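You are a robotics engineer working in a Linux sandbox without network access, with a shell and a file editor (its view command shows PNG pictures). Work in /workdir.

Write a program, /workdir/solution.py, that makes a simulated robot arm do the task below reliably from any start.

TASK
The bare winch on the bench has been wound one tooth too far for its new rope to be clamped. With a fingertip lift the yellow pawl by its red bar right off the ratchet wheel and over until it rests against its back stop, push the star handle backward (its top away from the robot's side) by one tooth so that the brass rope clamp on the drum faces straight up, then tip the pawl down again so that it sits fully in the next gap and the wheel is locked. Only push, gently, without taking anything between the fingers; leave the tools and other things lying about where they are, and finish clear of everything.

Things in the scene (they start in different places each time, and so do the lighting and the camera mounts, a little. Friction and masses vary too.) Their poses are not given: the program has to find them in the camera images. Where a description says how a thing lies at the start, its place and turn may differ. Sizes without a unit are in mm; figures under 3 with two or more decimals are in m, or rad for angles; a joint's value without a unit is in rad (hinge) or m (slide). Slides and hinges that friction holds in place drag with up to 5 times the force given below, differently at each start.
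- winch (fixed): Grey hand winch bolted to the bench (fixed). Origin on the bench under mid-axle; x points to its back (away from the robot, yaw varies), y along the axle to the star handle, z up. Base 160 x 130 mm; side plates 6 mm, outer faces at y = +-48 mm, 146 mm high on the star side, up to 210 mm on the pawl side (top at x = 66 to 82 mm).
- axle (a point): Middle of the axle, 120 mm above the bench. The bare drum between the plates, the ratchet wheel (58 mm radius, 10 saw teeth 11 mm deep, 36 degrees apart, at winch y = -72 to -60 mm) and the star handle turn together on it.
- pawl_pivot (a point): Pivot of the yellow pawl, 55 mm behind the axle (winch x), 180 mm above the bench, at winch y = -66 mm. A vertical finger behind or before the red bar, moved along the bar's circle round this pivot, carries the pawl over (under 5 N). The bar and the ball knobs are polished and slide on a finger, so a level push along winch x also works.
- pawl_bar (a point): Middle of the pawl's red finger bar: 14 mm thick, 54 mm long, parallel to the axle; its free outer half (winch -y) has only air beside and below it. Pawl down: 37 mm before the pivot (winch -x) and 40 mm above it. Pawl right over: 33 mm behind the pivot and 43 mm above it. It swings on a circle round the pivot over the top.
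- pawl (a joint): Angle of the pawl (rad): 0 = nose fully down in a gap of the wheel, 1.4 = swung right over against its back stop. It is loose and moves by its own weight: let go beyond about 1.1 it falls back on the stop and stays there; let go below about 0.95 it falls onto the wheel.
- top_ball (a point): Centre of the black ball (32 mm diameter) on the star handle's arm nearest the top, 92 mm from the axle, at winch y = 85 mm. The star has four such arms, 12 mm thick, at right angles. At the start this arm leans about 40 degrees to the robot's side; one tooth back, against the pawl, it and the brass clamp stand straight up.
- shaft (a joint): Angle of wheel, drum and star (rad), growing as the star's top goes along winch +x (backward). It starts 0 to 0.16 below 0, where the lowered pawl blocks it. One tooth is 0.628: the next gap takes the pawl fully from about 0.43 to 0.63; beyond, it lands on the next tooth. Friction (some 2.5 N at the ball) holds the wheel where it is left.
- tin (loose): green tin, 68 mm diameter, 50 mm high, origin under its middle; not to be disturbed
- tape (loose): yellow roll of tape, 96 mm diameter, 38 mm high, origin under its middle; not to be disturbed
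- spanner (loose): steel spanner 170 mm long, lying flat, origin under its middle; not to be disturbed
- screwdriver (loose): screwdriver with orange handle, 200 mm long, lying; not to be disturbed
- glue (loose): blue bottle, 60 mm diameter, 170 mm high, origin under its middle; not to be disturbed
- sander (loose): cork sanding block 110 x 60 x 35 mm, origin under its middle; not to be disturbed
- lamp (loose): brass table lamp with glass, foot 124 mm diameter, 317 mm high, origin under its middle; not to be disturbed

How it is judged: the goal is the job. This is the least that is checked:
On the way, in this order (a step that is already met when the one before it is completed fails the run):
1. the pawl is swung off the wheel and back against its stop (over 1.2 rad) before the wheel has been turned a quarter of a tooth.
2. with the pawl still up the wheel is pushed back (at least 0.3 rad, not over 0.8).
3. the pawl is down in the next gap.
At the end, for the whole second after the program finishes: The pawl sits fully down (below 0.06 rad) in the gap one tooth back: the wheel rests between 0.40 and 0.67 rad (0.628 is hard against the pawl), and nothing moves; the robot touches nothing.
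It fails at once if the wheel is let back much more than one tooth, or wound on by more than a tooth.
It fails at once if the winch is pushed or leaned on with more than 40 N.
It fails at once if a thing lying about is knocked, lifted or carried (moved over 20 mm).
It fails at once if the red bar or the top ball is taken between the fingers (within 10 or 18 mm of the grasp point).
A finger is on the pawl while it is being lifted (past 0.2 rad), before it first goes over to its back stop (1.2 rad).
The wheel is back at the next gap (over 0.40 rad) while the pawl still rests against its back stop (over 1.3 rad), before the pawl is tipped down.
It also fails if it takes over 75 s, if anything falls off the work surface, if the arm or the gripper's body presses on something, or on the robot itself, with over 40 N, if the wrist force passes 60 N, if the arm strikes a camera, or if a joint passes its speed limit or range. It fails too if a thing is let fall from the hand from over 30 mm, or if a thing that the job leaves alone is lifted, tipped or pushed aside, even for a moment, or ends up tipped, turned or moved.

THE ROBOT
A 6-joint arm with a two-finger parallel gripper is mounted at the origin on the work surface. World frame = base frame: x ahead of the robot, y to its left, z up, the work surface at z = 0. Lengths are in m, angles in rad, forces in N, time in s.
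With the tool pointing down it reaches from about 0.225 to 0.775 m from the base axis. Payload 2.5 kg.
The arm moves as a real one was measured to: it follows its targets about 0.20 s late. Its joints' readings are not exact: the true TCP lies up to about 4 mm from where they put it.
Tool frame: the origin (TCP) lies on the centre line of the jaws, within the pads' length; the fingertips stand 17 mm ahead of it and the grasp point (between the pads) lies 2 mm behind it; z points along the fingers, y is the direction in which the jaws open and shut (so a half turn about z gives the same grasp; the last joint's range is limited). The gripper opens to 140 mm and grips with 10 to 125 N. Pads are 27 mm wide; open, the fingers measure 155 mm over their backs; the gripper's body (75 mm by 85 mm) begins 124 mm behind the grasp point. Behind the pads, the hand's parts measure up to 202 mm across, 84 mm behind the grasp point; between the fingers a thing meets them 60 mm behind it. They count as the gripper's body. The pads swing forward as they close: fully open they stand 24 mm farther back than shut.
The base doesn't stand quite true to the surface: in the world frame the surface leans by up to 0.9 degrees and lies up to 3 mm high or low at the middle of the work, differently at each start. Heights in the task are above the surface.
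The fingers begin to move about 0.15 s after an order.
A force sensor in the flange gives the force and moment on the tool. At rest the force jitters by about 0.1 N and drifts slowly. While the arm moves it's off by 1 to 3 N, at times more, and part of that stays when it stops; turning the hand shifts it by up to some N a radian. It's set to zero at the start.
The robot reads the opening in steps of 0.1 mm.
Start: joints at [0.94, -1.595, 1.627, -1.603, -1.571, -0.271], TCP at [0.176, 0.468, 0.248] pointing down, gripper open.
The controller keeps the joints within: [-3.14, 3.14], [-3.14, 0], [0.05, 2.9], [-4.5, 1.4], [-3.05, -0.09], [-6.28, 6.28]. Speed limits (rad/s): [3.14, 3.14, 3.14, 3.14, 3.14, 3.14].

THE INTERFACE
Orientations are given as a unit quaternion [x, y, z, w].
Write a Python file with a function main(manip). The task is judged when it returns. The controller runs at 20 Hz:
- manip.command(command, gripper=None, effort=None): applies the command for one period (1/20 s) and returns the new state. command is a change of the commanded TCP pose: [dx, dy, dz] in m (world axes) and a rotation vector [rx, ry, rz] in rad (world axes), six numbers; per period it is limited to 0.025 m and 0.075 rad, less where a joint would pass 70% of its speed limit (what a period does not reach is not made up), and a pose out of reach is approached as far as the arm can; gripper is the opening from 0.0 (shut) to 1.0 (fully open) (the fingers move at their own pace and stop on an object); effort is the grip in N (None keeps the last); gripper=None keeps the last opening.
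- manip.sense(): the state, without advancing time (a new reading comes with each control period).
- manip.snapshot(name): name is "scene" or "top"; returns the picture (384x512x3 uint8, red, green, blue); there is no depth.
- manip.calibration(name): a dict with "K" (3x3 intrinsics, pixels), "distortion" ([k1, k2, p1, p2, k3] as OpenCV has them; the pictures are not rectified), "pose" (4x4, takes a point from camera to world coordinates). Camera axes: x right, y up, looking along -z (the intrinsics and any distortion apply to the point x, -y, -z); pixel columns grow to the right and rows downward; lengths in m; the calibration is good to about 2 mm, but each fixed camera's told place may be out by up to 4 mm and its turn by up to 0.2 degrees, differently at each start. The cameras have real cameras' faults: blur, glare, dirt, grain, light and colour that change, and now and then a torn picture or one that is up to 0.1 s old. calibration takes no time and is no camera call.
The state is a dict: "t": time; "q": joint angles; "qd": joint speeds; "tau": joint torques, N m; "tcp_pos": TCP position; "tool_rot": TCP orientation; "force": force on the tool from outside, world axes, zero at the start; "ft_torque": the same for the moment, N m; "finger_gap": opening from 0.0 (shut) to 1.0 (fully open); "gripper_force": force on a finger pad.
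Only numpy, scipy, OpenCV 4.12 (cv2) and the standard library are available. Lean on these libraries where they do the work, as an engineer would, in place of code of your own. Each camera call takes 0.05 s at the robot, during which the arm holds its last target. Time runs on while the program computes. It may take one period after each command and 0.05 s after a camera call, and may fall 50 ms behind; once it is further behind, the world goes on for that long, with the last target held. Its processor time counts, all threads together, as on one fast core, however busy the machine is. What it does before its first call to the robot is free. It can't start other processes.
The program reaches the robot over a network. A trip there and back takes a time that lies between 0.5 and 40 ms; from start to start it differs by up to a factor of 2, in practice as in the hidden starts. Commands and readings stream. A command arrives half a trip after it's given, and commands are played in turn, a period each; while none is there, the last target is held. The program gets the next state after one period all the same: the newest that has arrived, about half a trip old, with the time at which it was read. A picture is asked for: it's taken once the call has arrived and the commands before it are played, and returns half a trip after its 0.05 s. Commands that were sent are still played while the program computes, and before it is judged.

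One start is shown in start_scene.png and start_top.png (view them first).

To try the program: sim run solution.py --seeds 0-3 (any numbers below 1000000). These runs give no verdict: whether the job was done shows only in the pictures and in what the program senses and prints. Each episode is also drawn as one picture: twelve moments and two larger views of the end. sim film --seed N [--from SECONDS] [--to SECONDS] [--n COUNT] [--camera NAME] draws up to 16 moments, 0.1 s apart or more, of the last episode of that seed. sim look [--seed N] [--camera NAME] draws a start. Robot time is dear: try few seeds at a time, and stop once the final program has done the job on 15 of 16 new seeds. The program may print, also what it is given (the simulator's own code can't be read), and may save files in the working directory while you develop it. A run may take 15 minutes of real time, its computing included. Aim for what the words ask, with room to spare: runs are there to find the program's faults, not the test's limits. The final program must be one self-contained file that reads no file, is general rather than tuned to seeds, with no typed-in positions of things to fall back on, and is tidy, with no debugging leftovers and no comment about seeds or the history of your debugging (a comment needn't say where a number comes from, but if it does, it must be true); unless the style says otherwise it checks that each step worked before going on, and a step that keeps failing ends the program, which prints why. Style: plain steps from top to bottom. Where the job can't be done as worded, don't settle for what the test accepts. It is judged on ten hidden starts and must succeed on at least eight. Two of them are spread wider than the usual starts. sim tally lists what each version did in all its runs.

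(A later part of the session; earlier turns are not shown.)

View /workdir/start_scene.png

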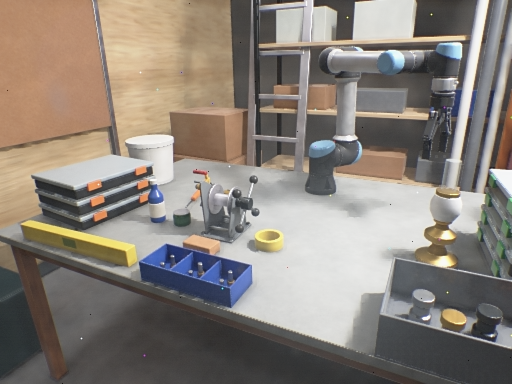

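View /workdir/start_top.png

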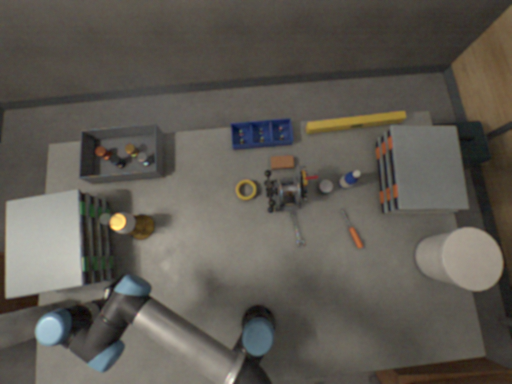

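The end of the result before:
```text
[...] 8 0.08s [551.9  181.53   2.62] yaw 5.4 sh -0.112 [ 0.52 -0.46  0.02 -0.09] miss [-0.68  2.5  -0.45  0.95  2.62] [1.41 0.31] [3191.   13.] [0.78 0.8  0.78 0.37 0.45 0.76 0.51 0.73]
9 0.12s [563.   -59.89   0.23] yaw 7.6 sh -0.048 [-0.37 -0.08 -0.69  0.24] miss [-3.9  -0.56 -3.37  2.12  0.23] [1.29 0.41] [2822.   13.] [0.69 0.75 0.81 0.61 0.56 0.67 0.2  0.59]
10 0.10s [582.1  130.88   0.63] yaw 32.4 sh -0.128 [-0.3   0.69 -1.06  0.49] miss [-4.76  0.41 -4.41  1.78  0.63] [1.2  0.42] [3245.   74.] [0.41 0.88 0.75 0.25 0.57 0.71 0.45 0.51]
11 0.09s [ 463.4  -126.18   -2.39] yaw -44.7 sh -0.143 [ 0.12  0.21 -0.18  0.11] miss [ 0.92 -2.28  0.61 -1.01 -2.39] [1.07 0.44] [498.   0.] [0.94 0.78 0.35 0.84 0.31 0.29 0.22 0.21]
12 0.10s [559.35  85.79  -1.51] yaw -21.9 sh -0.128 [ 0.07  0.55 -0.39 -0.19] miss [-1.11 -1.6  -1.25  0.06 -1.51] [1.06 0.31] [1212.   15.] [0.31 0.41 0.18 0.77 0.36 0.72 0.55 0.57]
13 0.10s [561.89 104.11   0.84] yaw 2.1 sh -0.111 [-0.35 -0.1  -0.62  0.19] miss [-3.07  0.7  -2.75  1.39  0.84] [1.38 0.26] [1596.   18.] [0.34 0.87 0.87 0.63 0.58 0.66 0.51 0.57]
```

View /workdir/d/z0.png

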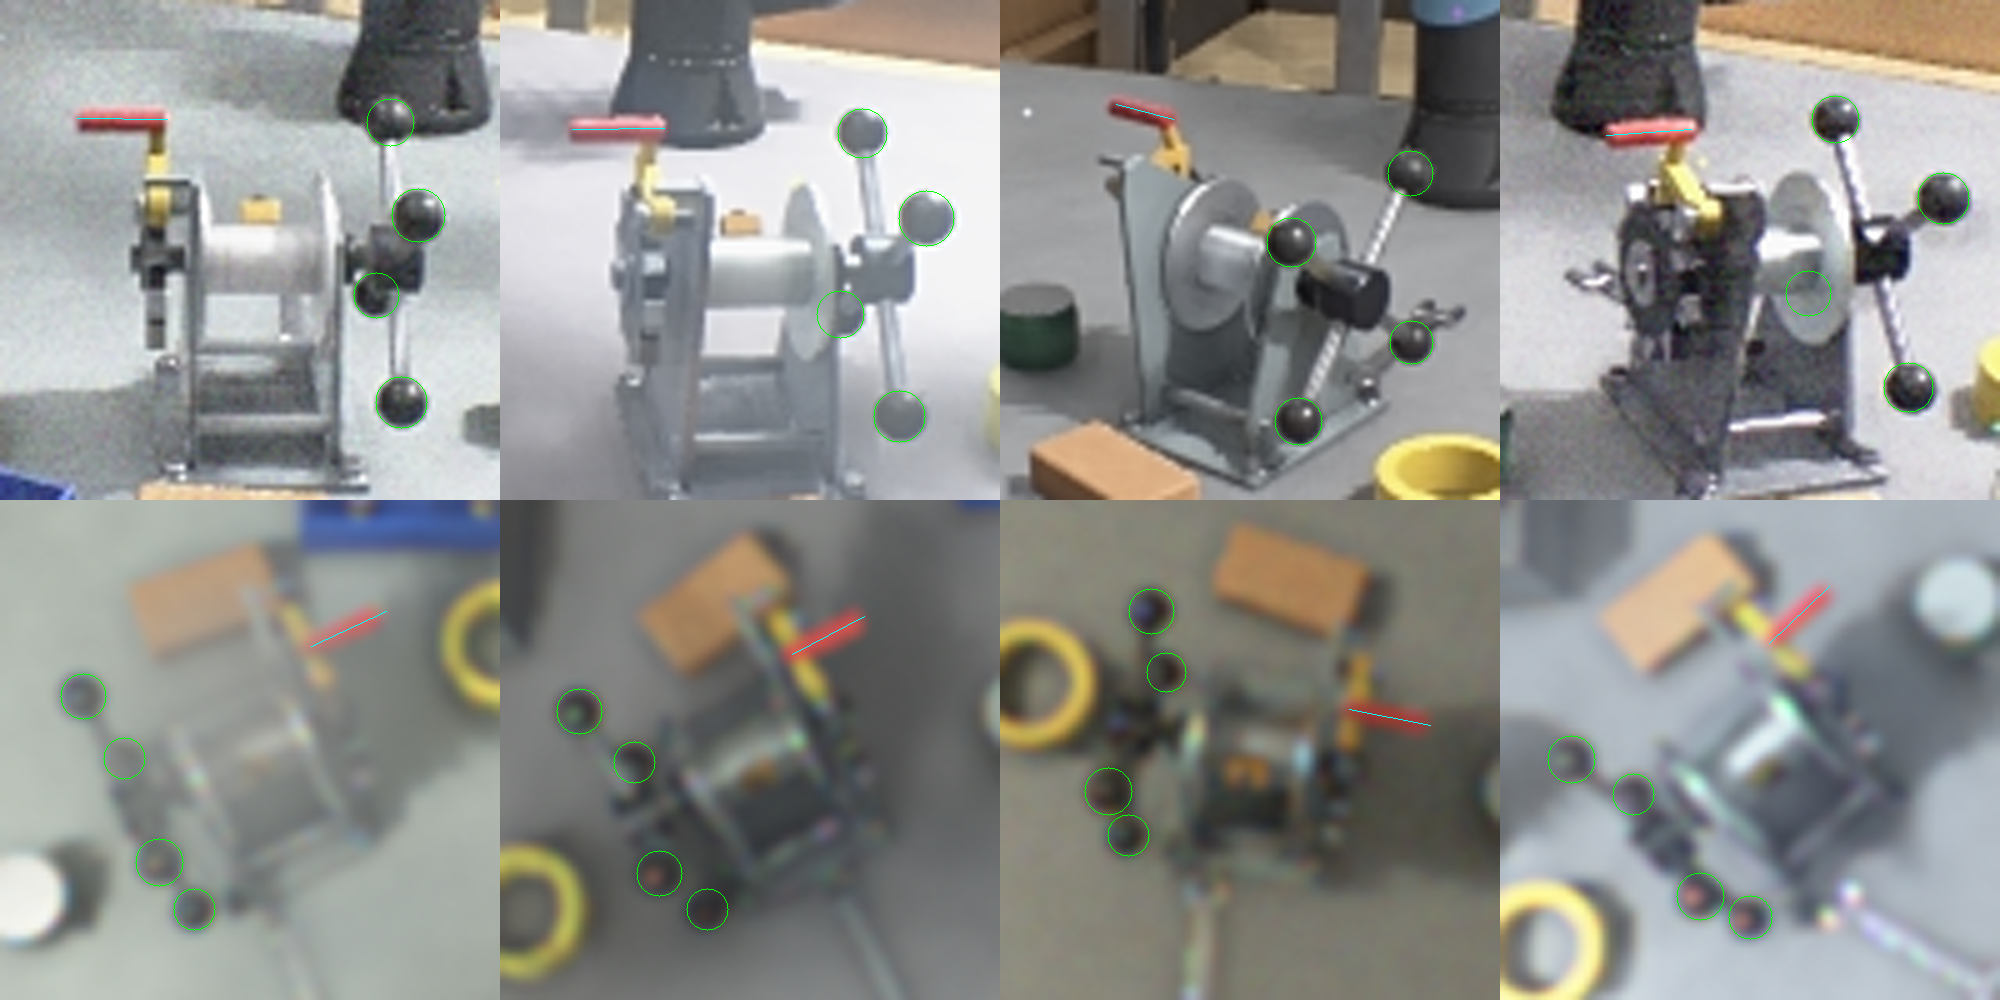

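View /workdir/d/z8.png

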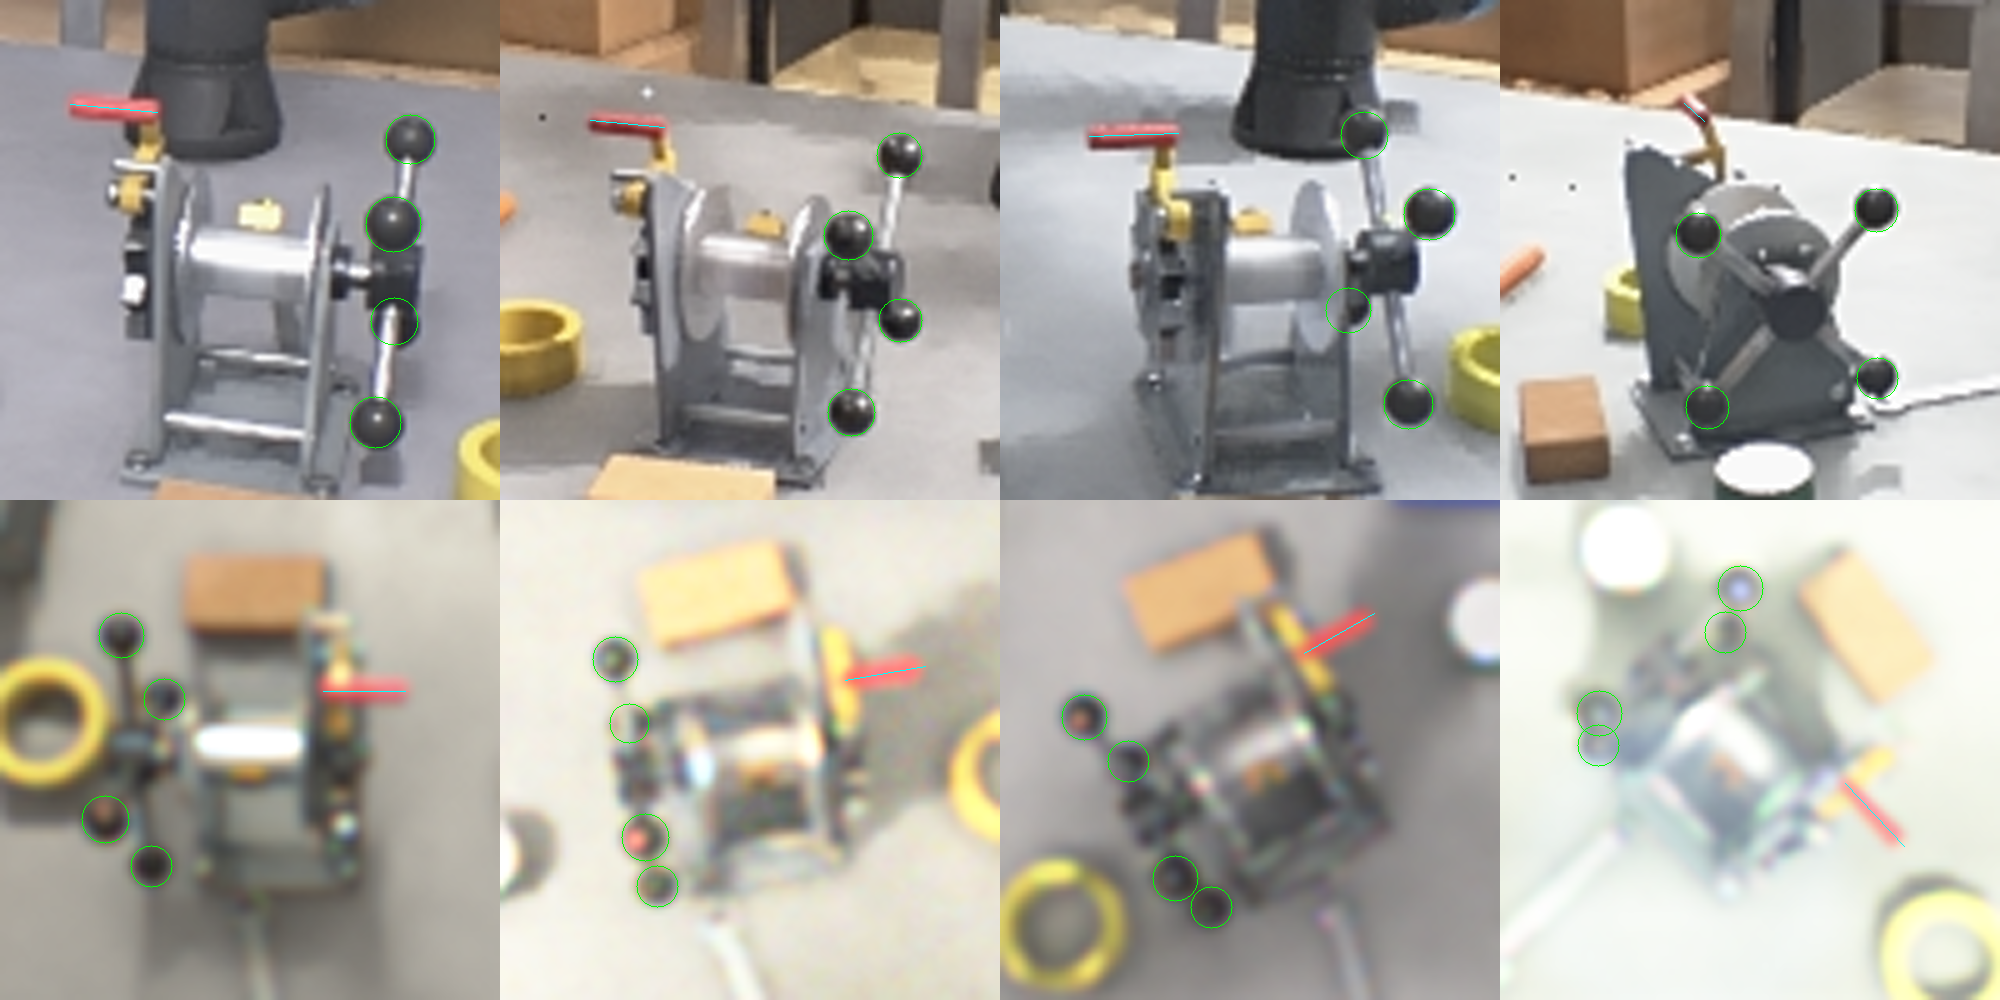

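```bash
cd /workdir; cat > solution.py <<'E'
"""Let a winch back by one tooth: pawl up, star handle back, pawl down.

The gripper stays shut and its two fingers serve as one flat fingertip.
Lengths are in m, angles in rad, forces in N.
"""
import cv2
import numpy as np
from scipy import ndimage, optimize
from scipy.spatial.transform import Rotation

# The winch, in its own frame.
AXLE_Z = 0.120
PIVOT_X, PIVOT_Z = 0.055, 0.180
BAR_Y, BAR_RADIUS = -0.087, 0.007
BAR_SWING, BAR_LEAN = np.hypot(0.037, 0.040), np.arctan2(-0.037, 0.040)
STAR_Y, STAR_ARM, BALL_RADIUS = 0.085, 0.092, 0.016
TOOTH = 0.628
PAWL_STOP = 1.4

# The finger and how it is used.
TIP_AHEAD = 0.017        # fingertip ahead of the TCP
FINGER_HALF = 0.0075     # half the thickness of the shut fingers
FINGER_Y = -0.104        # the finger meets the bar's free outer half
OVERLAP = 0.017          # fingertip below the centre of what it pushes
CLEARANCE = 0.016        # gap to the bar or ball while the finger comes down
HOVER_Z = 0.265          # fingertip height that clears the winch
TRAVEL_Z = 0.370         # fingertip height that clears the lamp
SHAFT_AIM = 0.55         # well inside the range in which the gap takes the pawl

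PERIOD = 0.05
X, Z = np.eye(3)[[0, 2]]


class Failure(Exception):
    """A step did not work."""


def bar_centre(pawl):
    a = BAR_LEAN + pawl
    return np.array([PIVOT_X + BAR_SWING * np.sin(a), BAR_Y, PIVOT_Z + BAR_SWING * np.cos(a)])


def ball_centres(shaft):
    """The four balls, top ball first, for one shaft angle or an array of them."""
    a = np.asarray(shaft)[..., None] - TOOTH + np.arange(4) * np.pi / 2
    return np.stack([STAR_ARM * np.sin(a), np.full_like(a, STAR_Y), AXLE_Z + STAR_ARM * np.cos(a)], -1)


def turned(yaw, points):
    return points @ Rotation.from_euler("z", yaw).as_matrix().T


# ---------------------------------------------------------------- seeing

def sample(image, pixels):
    return ndimage.map_coordinates(image, [pixels[..., 1], pixels[..., 0]], order=1, mode="nearest")


class Camera:
    """A fixed camera and what it saw when it last looked."""

    RIM = np.array([[np.cos(a), np.sin(a)] for a in np.arange(24) * np.pi / 12])

    def __init__(self, manip, name):
        self.manip, self.name = manip, name
        cal = manip.calibration(name)
        self.K, self.distortion = np.array(cal["K"], float), np.array(cal["distortion"], float)
        pose = np.array(cal["pose"], float)
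        self.place, self.axes = pose[:3, 3], pose[:3, :3] * [1, -1, -1]
        self.red = self.grey = None

    def look(self, frames=3):
        """The median of several frames removes grain and torn pictures."""
        picture = np.median([self.manip.snapshot(self.name) for _ in range(frames)], 0).astype(np.float32)
        r, g, b = cv2.split(picture)
        self.red = np.maximum(r - g - 1.5 * np.maximum(g - b, 0) - 0.5 * np.maximum(b - g, 0), 0)
        self.grey = np.log(cv2.GaussianBlur((r + g + b) / 3, (0, 0), 0.6) + 10)

    def project(self, points):
        local = (points - self.place) @ self.axes
        pixels, _ = cv2.projectPoints(local.reshape(-1, 3), np.zeros(3), np.zeros(3), self.K, self.distortion)
        return pixels.reshape(*local.shape[:-1], 2)

    def pixels_per_metre(self, points):
        return self.K[0, 0] / ((points - self.place) @ self.axes[:, 2])

    def red_blob(self, near, reach):
        """Centre of the reddest blob within reach pixels of a pixel."""
        red = cv2.GaussianBlur(self.red, (0, 0), 0.7)
        v, u = np.indices(red.shape)
        distance = np.hypot(u - near[0], v - near[1])
        peak = np.unravel_index(np.argmax(red * (distance < reach)), red.shape)
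        if red[peak] < 8:
            raise Failure(f"the {self.name} camera does not see the red bar")
        _, labels = cv2.connectedComponents(((red > 0.4 * red[peak]) & (distance < reach + 14)).astype(np.uint8))
        weight = np.clip(red / red[peak] - 0.4, 0, 0.25) * (labels == labels[peak])
        return np.array(ndimage.center_of_mass(weight)[::-1])

    def ball_score(self, centres, shift, edge=1.0):
        """How well dark discs fit at the four centres: 1 at best, 0 for none."""
        pixels = (self.project(centres) + shift)[..., None, :]
        radius = (self.pixels_per_metre(centres) * BALL_RADIUS)[..., None, None]
        outside = sample(self.grey, pixels + (radius + edge) * self.RIM)
        inside = sample(self.grey, pixels + (radius - edge) * self.RIM)
        return np.tanh((outside - inside) / 0.4).mean((-1, -2))


class Winch:
    """The winch's pose, found with both cameras; the scene camera then reads its joints."""

    def __init__(self, manip):
        cameras = [Camera(manip, "scene"), Camera(manip, "top")]
        for camera in cameras:
            camera.look(5)
        bar = bar_centre(0.0)

        # The bar: the place at its height that both cameras see as red.
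        gx, gy = np.meshgrid(np.arange(0.25, 0.85, 0.005), np.arange(-0.5, 0.5, 0.005))
        grid = np.stack([gx.ravel(), gy.ravel(), np.full(gx.size, bar[2])], -1)
        votes = [sample(cv2.GaussianBlur(c.red, (0, 0), 2.5), c.project(grid)) for c in cameras]
        guess = grid[np.argmax(votes[0] * votes[1])]
        seen = [c.red_blob(c.project(guess), 6) for c in cameras]

        def miss(point):
            rays = [(c.project(point) - s) / c.pixels_per_metre(point) for c, s in zip(cameras, seen)]
            return np.concatenate(rays + [[point[2] - bar[2]]])

        fit = optimize.least_squares(miss, guess, x_scale=0.001)
        if np.abs(fit.fun).max() > 0.015:
            raise Failure("the cameras disagree on where the red bar is")
        shifts = np.array([s - c.project(fit.x) for c, s in zip(cameras, seen)])

        # Yaw and shaft angle: swing the star round the bar until its balls fit.
        def star_score(yaw, shaft, nudges, edge):
            balls = fit.x + turned(yaw, ball_centres(shaft) - bar)
            return sum(c.ball_score(balls, s, edge) for c, s in zip(cameras, shifts + nudges)) / 2

        def cost(p):
            return 0.004 * np.sum(p[2:] ** 2) - star_score(p[0], p[1], p[2:].reshape(2, 2), 1.0)

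        yaws, shafts = np.radians(np.arange(-90, 91, 1.5)), np.arange(-0.2, 0.05, 0.04)
        scores = np.array([star_score(yaw, shafts, 0.0, 1.5) for yaw in yaws])
        i, j = np.unravel_index(np.argmax(scores), scores.shape)
        start = np.array([yaws[i], shafts[j], 0, 0, 0, 0])
        simplex = np.vstack([start, start + np.diag([0.03, 0.03, 0.7, 0.7, 0.7, 0.7])])
        best = optimize.minimize(cost, start, method="Nelder-Mead",
                                 options={"initial_simplex": simplex, "xatol": 0.01, "fatol": 1e-4})
        if -best.fun < 0.25:
            raise Failure("no star handle is seen beside the red bar")

        self.yaw, self.start_shaft = best.x[:2]
        self.origin = fit.x - turned(self.yaw, bar)
        self.camera, self.bar_shift, self.star_shift = cameras[0], shifts[0], shifts[0] + best.x[2:4]

    def to_world(self, points):
        return self.origin + turned(self.yaw, points)

    def read_shaft(self):
        self.camera.look()
        shafts = np.arange(-0.3, 0.9, 0.004)
        scores = self.camera.ball_score(self.to_world(ball_centres(shafts)), self.star_shift)
        print("   shaft", round(shafts[np.argmax(scores)], 3), round(scores.max(), 2))  # DEBUG
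        if scores.max() < 0.2:
            raise Failure("the star handle is not seen")
        return shafts[np.argmax(scores)]

    def pawl_is_at(self, pawl, pixels):
        """Whether the bar is seen within so many pixels of its place at this pawl angle."""
        self.camera.look()
        expected = self.camera.project(self.to_world(bar_centre(pawl))) + self.bar_shift
        off = self.camera.red_blob(expected, 25) - expected
        print("   pawl", pawl, off.round(2))  # DEBUG
        return np.linalg.norm(off) < pixels


# ---------------------------------------------------------------- moving

class Finger:
    """Moves the fingertip, pointing down, through points given in the winch's frame."""

    def __init__(self, manip, winch):
        self.manip, self.winch = manip, winch
        state = manip.sense()
        self.tcp = np.array(state["tcp_pos"], float)
        self.rotation = Rotation.from_quat(state["tool_rot"])
        # The jaws' line lies along winch x, whichever way round is the shorter turn.
        options = [Rotation.from_euler("xz", [np.pi, winch.yaw + a]) for a in (np.pi / 2, -np.pi / 2)]
        self.upright = min(options, key=lambda r: (r * self.rotation.inv()).magnitude())

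    def tip(self):
        """The commanded fingertip, in the winch's frame."""
        return turned(-self.winch.yaw, self.tcp + self.rotation.apply(TIP_AHEAD * Z) - self.winch.origin)

    def step(self, tcp, rotation):
        change = np.concatenate([tcp - self.tcp, (rotation * self.rotation.inv()).as_rotvec()])
        self.tcp, self.rotation = tcp, rotation
        return self.manip.command(change, gripper=0.0, effort=60.0)

    def wait(self, seconds):
        for _ in range(round(seconds / PERIOD)):
            self.step(self.tcp, self.rotation)

    def move(self, points, speed, lean=0.0, limit=15.0):
        """Pass through the points, easing in and out; stop if the force changes by over limit.

        lean tilts the fingertip towards the winch's back, which lengthens the arm's reach.
        """
        path = np.vstack([self.tip(), points])
        along = np.concatenate([[0], np.cumsum(np.linalg.norm(np.diff(path, axis=0), axis=1))])
        first = self.rotation
        last = Rotation.from_rotvec(turned(self.winch.yaw, np.array([0, -lean, 0]))) * self.upright
        turn = (last * first.inv()).as_rotvec()
        steps = int(max(along[-1] / speed, np.linalg.norm(turn) / 0.6, 0.25) / PERIOD) + 1
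        rest = np.array(self.manip.sense()["force"])
        trail = []
        for share in (1 - np.cos(np.pi * np.arange(1, steps + 1) / steps)) / 2:
            tip = np.array([np.interp(share * along[-1], along, column) for column in path.T])
            rotation = Rotation.from_rotvec(share * turn) * first
            trail.append((self.tcp, self.rotation))
            state = self.step(self.winch.to_world(tip) - rotation.apply(TIP_AHEAD * Z), rotation)
            if np.linalg.norm(state["force"] - rest) > limit:
                for pose in trail[:-13:-1][2::3]:
                    self.step(*pose)
                raise Failure("the finger met an unexpected force")

    def rise(self, height=HOVER_Z, lean=0.0):
        self.move([*self.tip()[:2], height], 0.10, lean, limit=30.0)

    def come_down(self, point, lean=0.0):
        """Cross over the winch to a point and lower the fingertip to it."""
        self.move([*point[:2], HOVER_Z], 0.15, lean)
        self.wait(0.2)
        self.move(point, 0.06, lean)
        self.wait(0.3)
        state = self.manip.sense()
        print("   down err", ((state["tcp_pos"] - self.tcp) * 1000).round(1), round(state["t"], 1))  # DEBUG
        if np.linalg.norm(state["tcp_pos"] - self.tcp) > 0.006 or state["finger_gap"] > 0.03:
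            raise Failure("the shut fingers did not get to their place")


def tip_at_bar(pawl, side):
    """Fingertip touching the bar from before it (side -1) or behind it (side +1)."""
    x, _, z = bar_centre(pawl)
    return np.array([x + side * (BAR_RADIUS + FINGER_HALF), FINGER_Y, z - OVERLAP])


def tip_at_ball(shaft):
    """Fingertip touching the top ball from before it."""
    return ball_centres(shaft)[0] - (BALL_RADIUS + FINGER_HALF) * X - OVERLAP * Z


# ---------------------------------------------------------------- the job

def approach(finger):
    """Go up, and over everything on the bench to above the bar."""
    over_bar = tip_at_bar(0.0, -1) - CLEARANCE * X
    finger.rise(TRAVEL_Z)
    finger.move([*over_bar[:2], TRAVEL_Z], 0.2)


def lift_pawl(finger, winch):
    """Carry the bar just past its balance point, so that it falls on its stop by itself."""
    finger.come_down(tip_at_bar(0.0, -1) - CLEARANCE * X)
    finger.move([tip_at_bar(a, -1) for a in np.linspace(0.0, 1.12, 12)], 0.03)
    for extra in np.arange(0.0, 0.02, 0.004):
        finger.move(tip_at_bar(1.12, -1) + extra * X, 0.02)
        finger.wait(0.6)
        if winch.pawl_is_at(PAWL_STOP, 1.8):
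            break
    else:
        raise Failure("the pawl did not go over to its back stop")
    finger.move(finger.tip() - 0.006 * X, 0.03)
    finger.rise()


def push_star(finger, winch):
    """Push the top ball back in stages, reading the wheel after each. Returns the finger's lead."""
    finger.come_down(tip_at_ball(winch.start_shaft) - CLEARANCE * X)
    done, goal = winch.start_shaft, 0.40
    for _ in range(4):
        finger.move([tip_at_ball(a) for a in np.linspace(done, goal, 10)], 0.025, limit=30.0)
        finger.wait(0.5)
        shaft = winch.read_shaft()
        print("   goal", round(goal, 3))  # DEBUG
        if shaft > SHAFT_AIM - 0.04:
            break
        done, goal = goal, goal + min(SHAFT_AIM - shaft, 0.2)
        if goal > SHAFT_AIM + 0.2:
            raise Failure("the wheel does not follow the finger")
    if not SHAFT_AIM - 0.06 < shaft < TOOTH:
        raise Failure(f"the wheel stands at {shaft:.2f} rad, not at the next gap")
    finger.move(finger.tip() - 0.008 * X, 0.03, limit=30.0)
    finger.rise()
    return goal - shaft


def lower_pawl(finger, winch):
    """Push the bar forward over its balance point, so that the nose drops into the gap."""
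    behind = tip_at_bar(PAWL_STOP, +1) + CLEARANCE * X
    lean = np.clip((np.linalg.norm(winch.to_world(behind)[:2]) - 0.75) / 0.25, 0.0, 0.3)
    print("   lean", lean)  # DEBUG
    for _ in range(2):
        finger.come_down(behind + OVERLAP * lean * X, lean)
        finger.move([tip_at_bar(a, +1) for a in np.linspace(PAWL_STOP, 0.55, 10)], 0.03, lean)
        finger.wait(0.3)
        finger.rise(lean=lean)
        finger.wait(0.4)
        if winch.pawl_is_at(0.0, 1.5):
            return
    raise Failure("the pawl did not come down")


def seat_wheel(finger, winch, lead):
    finger.come_down(tip_at_ball(SHAFT_AIM + lead) - CLEARANCE * X)
    finger.move(tip_at_ball(SHAFT_AIM + lead) - 0.004 * X, 0.03)
    finger.wait(0.3)
    rest = finger.manip.sense()["force"]
    log = []
    for k in range(70):
        s = finger.step(finger.tcp + turned(winch.yaw, 0.00025 * X), finger.rotation)
        f = -turned(-winch.yaw, s["force"] - rest)[0]
        log.append(round(f, 1))
        if f > 18:
            break
    print("   seat", *log)  # DEBUG
    finger.move(finger.tip() - 0.010 * X, 0.03, limit=40.0)
    finger.rise(0.30)
    finger.wait(0.4)
    winch.read_shaft()
    winch.pawl_is_at(0.0, 1.5)


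def main(manip):
    try:
        winch = Winch(manip)
        print("winch", winch.origin.round(4), round(winch.yaw, 3), round(winch.start_shaft, 3))
        finger = Finger(manip, winch)
        approach(finger)
        lift_pawl(finger, winch)
        lead = push_star(finger, winch)
        lower_pawl(finger, winch)
        seat_wheel(finger, winch, lead)
    except Failure as failure:
        print("Stopped:", failure)
E
cat > mk.sh <<'E'
# builds dbg.py = solution + recorder
cp solution.py dbg.py; cat >> dbg.py <<'P'

_main=main
def main(m):
    import pickle,os
    L={"s":[],"c":[],"im":[],"cal":{n:m.calibration(n) for n in("scene","top")}}
    class W:
        def command(s,c,**k):
            r=m.command(c,**k);L["s"].append(r);L["c"].append(np.array(c));return r
        def snapshot(s,n):
            r=m.snapshot(n);L["im"].append((n,m.sense()["t"],r));return r
        def __getattr__(s,a): return getattr(m,a)
    try:_main(W())
    finally:
        k=len([f for f in os.listdir("d") if f.startswith("r")]);print("log",k)
        pickle.dump(L,open("d/r%d.pkl"%k,"wb"))
P
E
sh mk.sh; sim run dbg.py --seeds 2
```

```text
seed 2: ran (39.03 s, 0.18 s of it while the program computed)
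  peaks (forces smoothed over 0.04 s; joint_speed as a share of its limit): {'wrist_N': 27.52, 'joint_speed': 0.26}
  printed:
    winch [ 0.5378 -0.0031 -0.0015] -0.287 -0.085
       down err [-0.   0.   0.5] 7.9
       pawl 1.4 [-0.02  0.08]
       down err [-0.   0.   0.4] 16.2
       shaft 0.4 0.55
       goal 0.4
       shaft 0.552 0.56
       goal 0.55
       lean 0.0
       down err [-0.   0.   0.6] 24.9
       pawl 0.0 [ 0.11 -0.04]
       down err [-0.  -0.   0.5] 31.6
       seat -0.1 0.0 0.3 0.2 0.3 0.3 0.3 0.3 0.2 0.2 0.3 0.5 0.3 0.3 1.0 2.5 4.1 5.5 7.0 8.7 10.1 10.0 10.1 10.3 10.4 10.3 10.3 10.4 10.1 10.0 10.0 10.1 9.6 9.7 9.6 9.6 9.7 9.6 9.4 9.4 9.7 9.9 9.3 9.3 9.8 9.8 9.6 9.6 9.8 9.7 9.5 9.9 9.8 9.8 11.2 12.8 14.2 15.3 16.9 18.2
       shaft 0.648 0.67
       pawl 0.0 [0.22 0.14]
    log 0
seed 2 drawn, picture: /workdir/pics/film_15_2.png
1 run
```

View /workdir/pics/film_15_2.png

```bash
cd /workdir; cat > pl.py <<'E'
import pickle,sys,numpy as np,cv2
rows=[]
for k in sys.argv[1:]:
    L=pickle.load(open(f"d/r{k}.pkl","rb"))
    t=np.array([s["t"] for s in L["s"]]);F=np.array([s["force"] for s in L["s"]]);z=np.array([s["tcp_pos"][2] for s in L["s"]])
    im=np.full((300,1800,3),255,np.uint8)
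    for f in range(-30,31,5): cv2.line(im,(0,150-f*5),(1800,150-f*5),(220,220,220) if f else (0,0,0))
    for s in range(0,60,5): cv2.putText(im,str(s),(s*36,295),0,.4,(0,0,0))
    for v,c in ((F[:,0],(0,0,255)),(F[:,1],(0,160,0)),(F[:,2],(255,0,0)),((z-.2)*150,(150,150,150))):
        cv2.polylines(im,[np.c_[t*36,150-v*5].astype(np.int32)],False,c)
    cv2.putText(im,k,(5,15),0,.6,(0,0,0));rows.append(im)
cv2.imwrite("d/f.png",np.vstack(rows))
E
python3 pl.py 0; sim film --seed 2 --from 8 --to 36 --n 16
```

View /workdir/d/f.png

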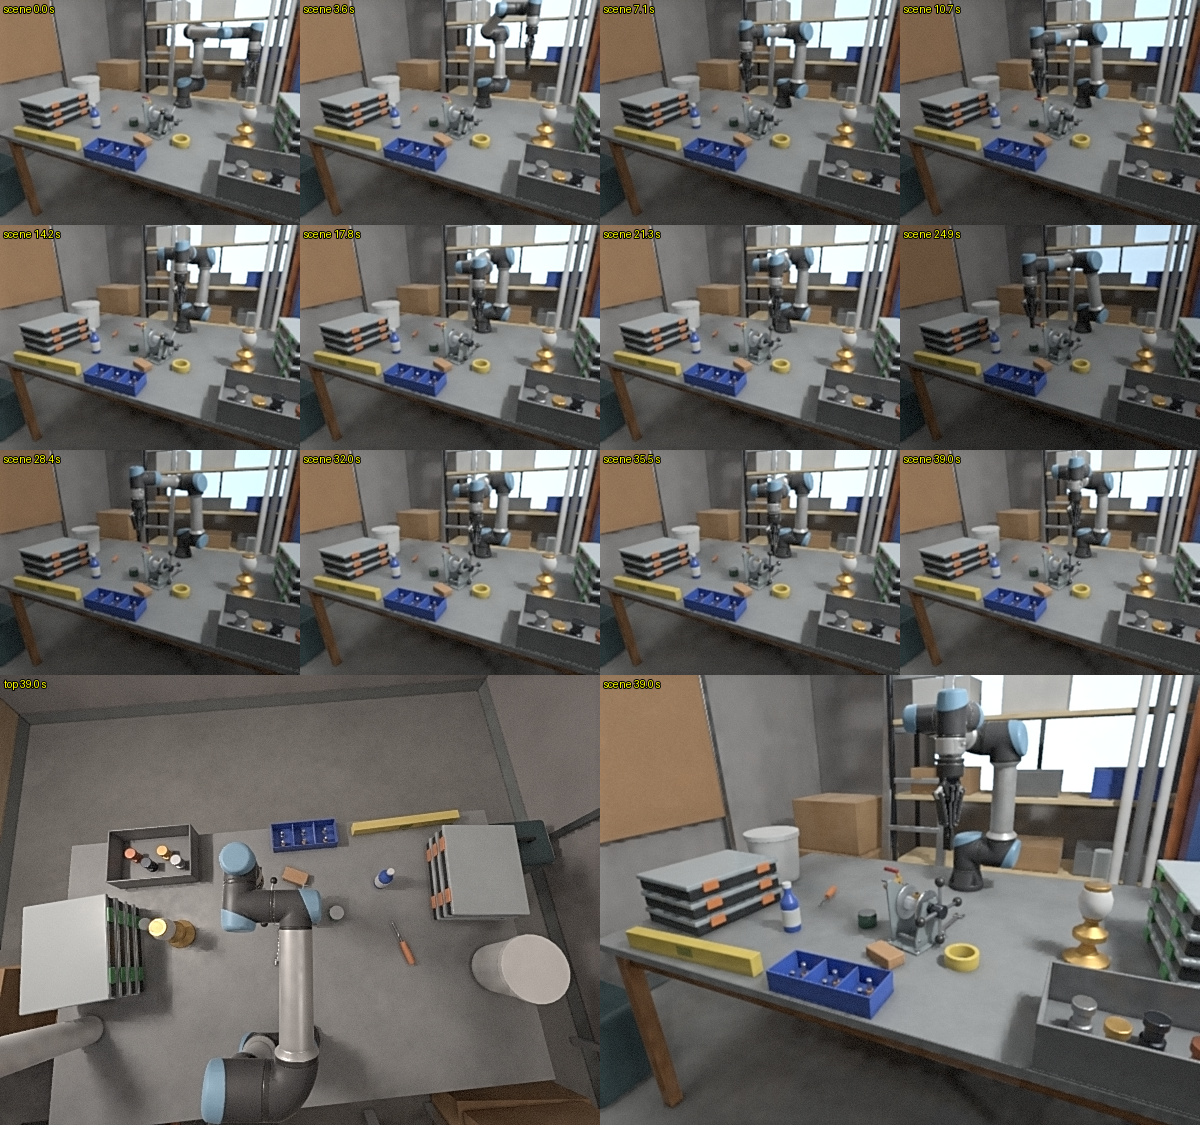

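```text
picture: /workdir/pics/part_0_2.png
```

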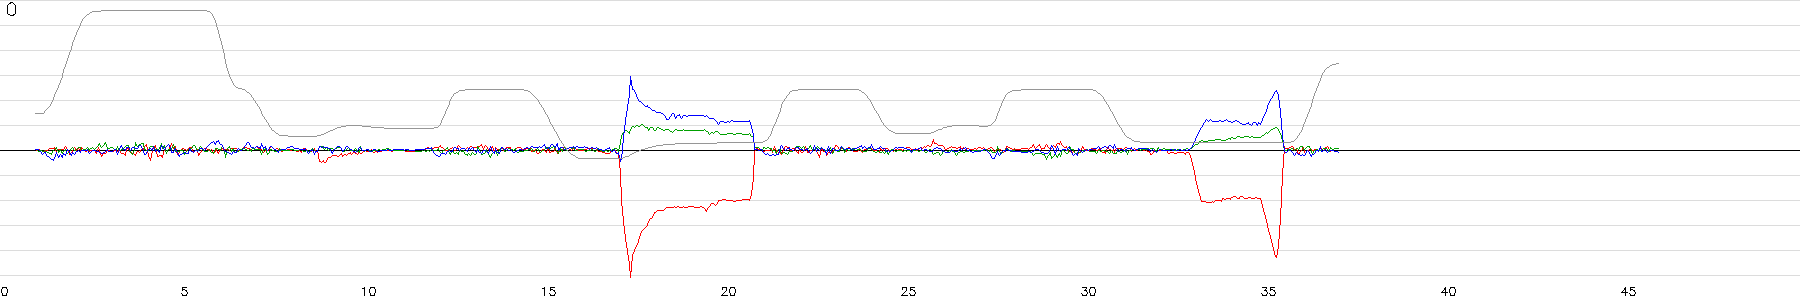

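```bash
cd /workdir; cat > zi.py <<'E'
import pickle,sys,numpy as np,cv2
from solution import *
rows=[]
for k in sys.argv[1:]:
    L=pickle.load(open(f"d/r{k}.pkl","rb"))
    class M:
        it={n:iter([i for a,t,i in L["im"] if a==n]) for n in("scene","top")}
        def calibration(s,n):return L["cal"][n]
        def snapshot(s,n):return next(s.it[n])
    w=Winch(M());c=w.camera.project(w.to_world(np.array([0,0,.17]))).astype(int)
    ims=[(t,i) for n,t,i in L["im"] if n=="scene"][2:]
    T=[]
    for j in range(0,len(ims),3):
        a=np.median([i for t,i in ims[j:j+3]],0)/255
        a=(a**.7*255).astype(np.uint8)[c[1]-60:c[1]+50,c[0]-50:c[0]+50]
        a=cv2.resize(a,None,fx=3,fy=3,interpolation=cv2.INTER_CUBIC);cv2.putText(a,"%s %.1f"%(k,ims[j][0]),(3,14),0,.5,(255,255,0));T.append(a)
    if len(T)>7:T=T[:3]+T[-4:]
    T+=[T[0]*0]*(7-len(T));rows.append(np.hstack(T))
cv2.imwrite("d/zi.png",np.vstack(rows)[...,::-1])
E
python3 zi.py 0; python3 - <<'E'
import pickle,numpy as np,cv2
from solution import turned
np.set_printoptions(precision=1,suppress=True)
L=pickle.load(open("d/r0.pkl","rb"))
for s in L["s"]:
    if 16.8<s["t"]<19.0 or 32.7<s["t"]<33.5 or 8.5<s["t"]<9.1: 
        F=turned(.287,s["force"]);M=turned(.287,s["ft_torque"])
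        print("%.2f"%s["t"],turned(.287,s["tcp_pos"]-[.5378,-.0031,-.0015])*1000,F,M*100,"%.3f"%s["finger_gap"],"%.1f"%s["gripper_force"])
a=cv2.imread("pics/film_15_2.png")[780:980,880:1020];cv2.imwrite("d/g.png",cv2.resize(((a/255)**.6*255).astype(np.uint8),None,fx=5,fy=5,interpolation=cv2.INTER_CUBIC))
E
```

View /workdir/d/zi.png

View /workdir/d/g.png

```text
8.53 [  -7.2 -104.   220. ] [ 0.1 -0.1 -0.1] [ 0.7  2.5 -0.7] 0.000 0.0
8.57 [  -6. -104.  220.] [-0.2 -0.3 -0.6] [-0.9  2.7 -1. ] 0.000 0.0
8.62 [  -4.7 -104.   220. ] [-0.3 -0.3 -0.2] [0.3 1.7 0.5] 0.000 0.0
8.68 [  -3.3 -104.   220. ] [-0.3  0.3  0.1] [-0.4  2.  -0.8] 0.000 0.0
8.72 [  -1.8 -104.   220. ] [ 0.3 -0.  -0.8] [-0.2  1.9  0.5] 0.000 0.0
8.78 [  -0.2 -104.   220. ] [-0.1 -0.4 -0.4] [-0.3  1.3 -0.6] 0.000 0.0
8.82 [   1.4 -104.   220.3] [-0.1 -0.3 -0.2] [-0.4  1.3 -0.3] 0.000 0.0
8.88 [   2.8 -104.   220.9] [-2.3  0.   0.8] [-0.5 78.6  3.7] -0.000 1.2
8.93 [   4.4 -104.   221.7] [-2.6  0.   0.5] [-0.2 78.9  0.8] -0.000 1.2
8.97 [   6.  -104.   222.7] [-2.1 -0.1  0.6] [-1.  68.4  0.9] -0.000 1.0
9.03 [   7.8 -104.   223.8] [-2.5 -0.6  0.4] [-0.7 64.4  0.4] -0.000 0.9
9.07 [   9.6 -104.   224.8] [-2.4 -0.1  0.6] [-1.1 56.5  3.5] -0.000 0.9
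16.82 [-95.   85.  189.6] [-0.7 -0.3  0.1] [ 0.9  2.1 -0.6] -0.000 0.0
16.88 [-93.9  85.  189.6] [-0.5 -0.5  0.2] [-0.5  1.6  0.2] -0.000 0.0
16.93 [-92.8  85.  189.6] [-0.6 -0.3  0.5] [-0.7  2.7 -1.2] -0.000 0.0
16.98 [-91.6  85.  189.6] [-0.1 -0.1 -0.2] [ 0.4  1.6 -0.2] -0.000 0.0
17.02 [-90.2  85.  189.6] [-0.   0.2 -0.4] [-0.1  2.5 -1.7] -0.000 0.0
17.07 [-88.8  85.  189.6] [-0.1  0.3  0.1] [-0.2  2.7 -0.1] -0.000 0.0
17.12 [-87.3  85.  189.6] [-0.6  0.2 -0.7] [-0.7  1.6 -0.8] -0.000 0.0
17.18 [-85.9  85.  189.8] [-0.8 -0.5 -0.5] [-0.4  0.3 -0.3] -0.000 0.0
17.23 [-84.4  85.  190.3] [-4.8  0.1 -2.2] [ -3.1 151.1  -1.7] -0.000 2.4
17.27 [-83.9  85.  190.5] [-10.6  -0.2  -1.9] [ -8.8 336.8  -2.6] -0.000 5.1
17.32 [-82.8  85.  191.2] [-14.7  -0.7   2.4] [-36.1 462.7  -5. ] -0.001 7.1
17.38 [-81.6  85.  192.2] [-18.   -1.2   5.9] [-59.1 566.2  -6. ] -0.001 8.7
17.43 [-80.3  85.  193.3] [-20.6  -2.2   8.4] [-78.  658.7  -6.5] -0.001 10.1
17.48 [-78.9  85.  194.5] [-22.8  -3.3  11.2] [-98.5 741.2  -8. ] -0.001 11.5
17.52 [-77.4  85.  195.6] [-25.6  -3.3  14.7] [-115.9  819.1   -9. ] -0.001 12.7
17.57 [-75.7  85.1 196.8] [-21.6  -1.5  12.1] [-62.3 705.9  -8.5] -0.001 11.0
17.62 [-74.   85.2 197.9] [-20.5  -1.4  12. ] [-40.2 666.2  -6. ] -0.001 10.3
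17.68 [-72.3  85.2 198.9] [-19.9  -0.8  10.9] [-25.6 631.9  -7.1] -0.001 9.8
17.73 [-70.5  85.3 199.9] [-18.9  -0.7  10.2] [-16.4 600.7  -6.2] -0.001 9.3
17.77 [-68.8  85.3 200.8] [-18.2  -0.4   9.7] [ -7.5 570.9  -6.2] -0.001 8.9
17.82 [-67.1  85.3 201.7] [-17.    0.4   9.6] [ -1.2 546.2  -5.4] -0.001 8.5
17.88 [-65.3  85.3 202.5] [-16.7   0.3   9. ] [  1.2 523.7  -4.6] -0.001 8.1
17.93 [-63.7  85.3 203.3] [-16.2  -0.    8.6] [  2.5 506.5  -3.9] -0.001 7.8
17.98 [-62.   85.3 204. ] [-15.8   0.1   8.9] [  5.7 488.5  -5. ] -0.001 7.6
18.02 [-60.4  85.3 204.7] [-14.8  -0.3   8.6] [  6.  472.2  -5.5] -0.001 7.3
18.07 [-58.8  85.3 205.3] [-14.4   0.5   8.3] [  9.9 459.   -3.9] -0.001 7.1
18.12 [-57.3  85.3 205.9] [-14.2   0.6   7.9] [  8.3 447.2  -2.1] -0.001 6.9
18.18 [-55.9  85.3 206.4] [-13.2   0.3   7.8] [  7.8 435.6  -3.4] -0.001 6.7
18.23 [-54.5  85.3 206.9] [-13.    0.4   7.5] [  7.5 424.1  -4. ] -0.001 6.6
18.27 [-53.2  85.3 207.3] [-12.8   0.8   7.5] [  7.  414.3  -2.6] -0.001 6.5
18.32 [-52.   85.3 207.7] [-12.9   0.6   7.5] [  7.9 407.6  -2.7] -0.001 6.3
18.38 [-50.9  85.3 208.1] [-12.8   0.5   7.3] [  9.3 401.   -2.5] -0.001 6.2
18.43 [-49.9  85.3 208.4] [-12.8   0.4   7.1] [  8.5 394.   -3.3] -0.001 6.2
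18.48 [-49.   85.3 208.6] [-12.4   0.6   6.7] [  7.  390.3  -3.4] -0.001 6.1
18.52 [-48.2  85.3 208.9] [-12.3   0.8   6.1] [  6.5 385.1  -3.8] -0.001 6.0
18.57 [-47.4  85.2 209. ] [-12.3   0.7   6.1] [  8.3 384.3  -2.4] -0.001 5.9
18.62 [-46.8  85.2 209.2] [-12.    0.3   6.8] [  7.5 377.   -2.5] -0.001 5.9
18.68 [-46.4  85.2 209.3] [-12.1   0.    7.2] [  7.6 387.1  -3.9] -0.001 6.0
18.73 [-46.   85.2 209.4] [-12.    0.5   7.2] [  7.8 386.   -5. ] -0.001 6.0
18.77 [-45.7  85.2 209.5] [-12.1   0.7   6.4] [  6.9 379.7  -3.7] -0.001 5.9
18.82 [-45.6  85.3 209.5] [-12.    0.5   6.9] [  8.1 380.3  -3.8] -0.001 5.9
18.88 [-45.5  85.3 209.6] [-12.2   0.5   7. ] [  7.9 378.8  -3.2] -0.001 5.9
18.93 [-45.4  85.3 209.6] [-12.    0.4   6.2] [  7.5 373.7  -2.1] -0.001 5.8
18.98 [-45.4  85.3 209.6] [-12.1   0.7   6.8] [  8.3 377.1  -2.8] -0.001 5.9
32.72 [-33.9  85.  211.7] [-0.6 -0.  -0. ] [-0.1  1.7 -1.4] -0.000 0.0
32.77 [-33.7  85.  211.7] [-0.5 -0.1  0. ] [-0.4  1.3 -0.8] -0.000 0.0
32.82 [-33.4  85.  211.7] [-0.5 -0.2 -0.1] [0.2 0.7 0.2] -0.000 0.0
32.87 [-33.2  85.  211.7] [-0.6 -0.1 -0.1] [ 1.3  1.4 -1.5] -0.000 0.0
32.92 [-33.   85.  211.7] [-0.8 -0.2  0.1] [-0.3  0.6 -1.3] -0.000 0.0
32.97 [-32.7  85.  211.7] [-0.6  0.  -0.1] [-0.1 -0.   0.2] -0.000 0.0
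33.02 [-32.5  85.  211.7] [-0.6 -0.   0.1] [0.5 1.  0.2] -0.000 0.0
33.07 [-32.2  85.  211.7] [-1.2 -0.1  0.3] [-0.7 25.3 -0.9] -0.000 0.4
33.12 [-32.1  85.  211.6] [-2.7 -0.2  0.7] [-5.3 71.9 -1.2] -0.000 1.1
33.17 [-32.   85.  211.6] [-4.3 -0.4  1.6] [ -9.8 118.9  -2.3] -0.000 1.8
33.22 [-31.9  85.  211.6] [-5.8 -0.6  2.2] [-16.5 168.3  -1.8] -0.000 2.6
33.27 [-31.8  85.  211.6] [-7.3 -0.9  3.1] [-22.  219.3  -3.4] -0.000 3.4
33.32 [-31.6  85.  211.6] [-9.  -0.8  3.6] [-28.8 268.9  -3.6] -0.000 4.2
33.37 [-31.5  85.  211.6] [-10.4  -1.1   4.4] [-35.4 318.6  -4.6] -0.000 4.9
33.42 [-31.4  85.  211.6] [-10.3  -1.3   5.1] [-37.2 318.9  -5.4] -0.000 4.9
33.47 [-31.1  85.  211.6] [-10.3  -1.3   5.6] [-40.6 321.4  -4.4] -0.000 5.0
```

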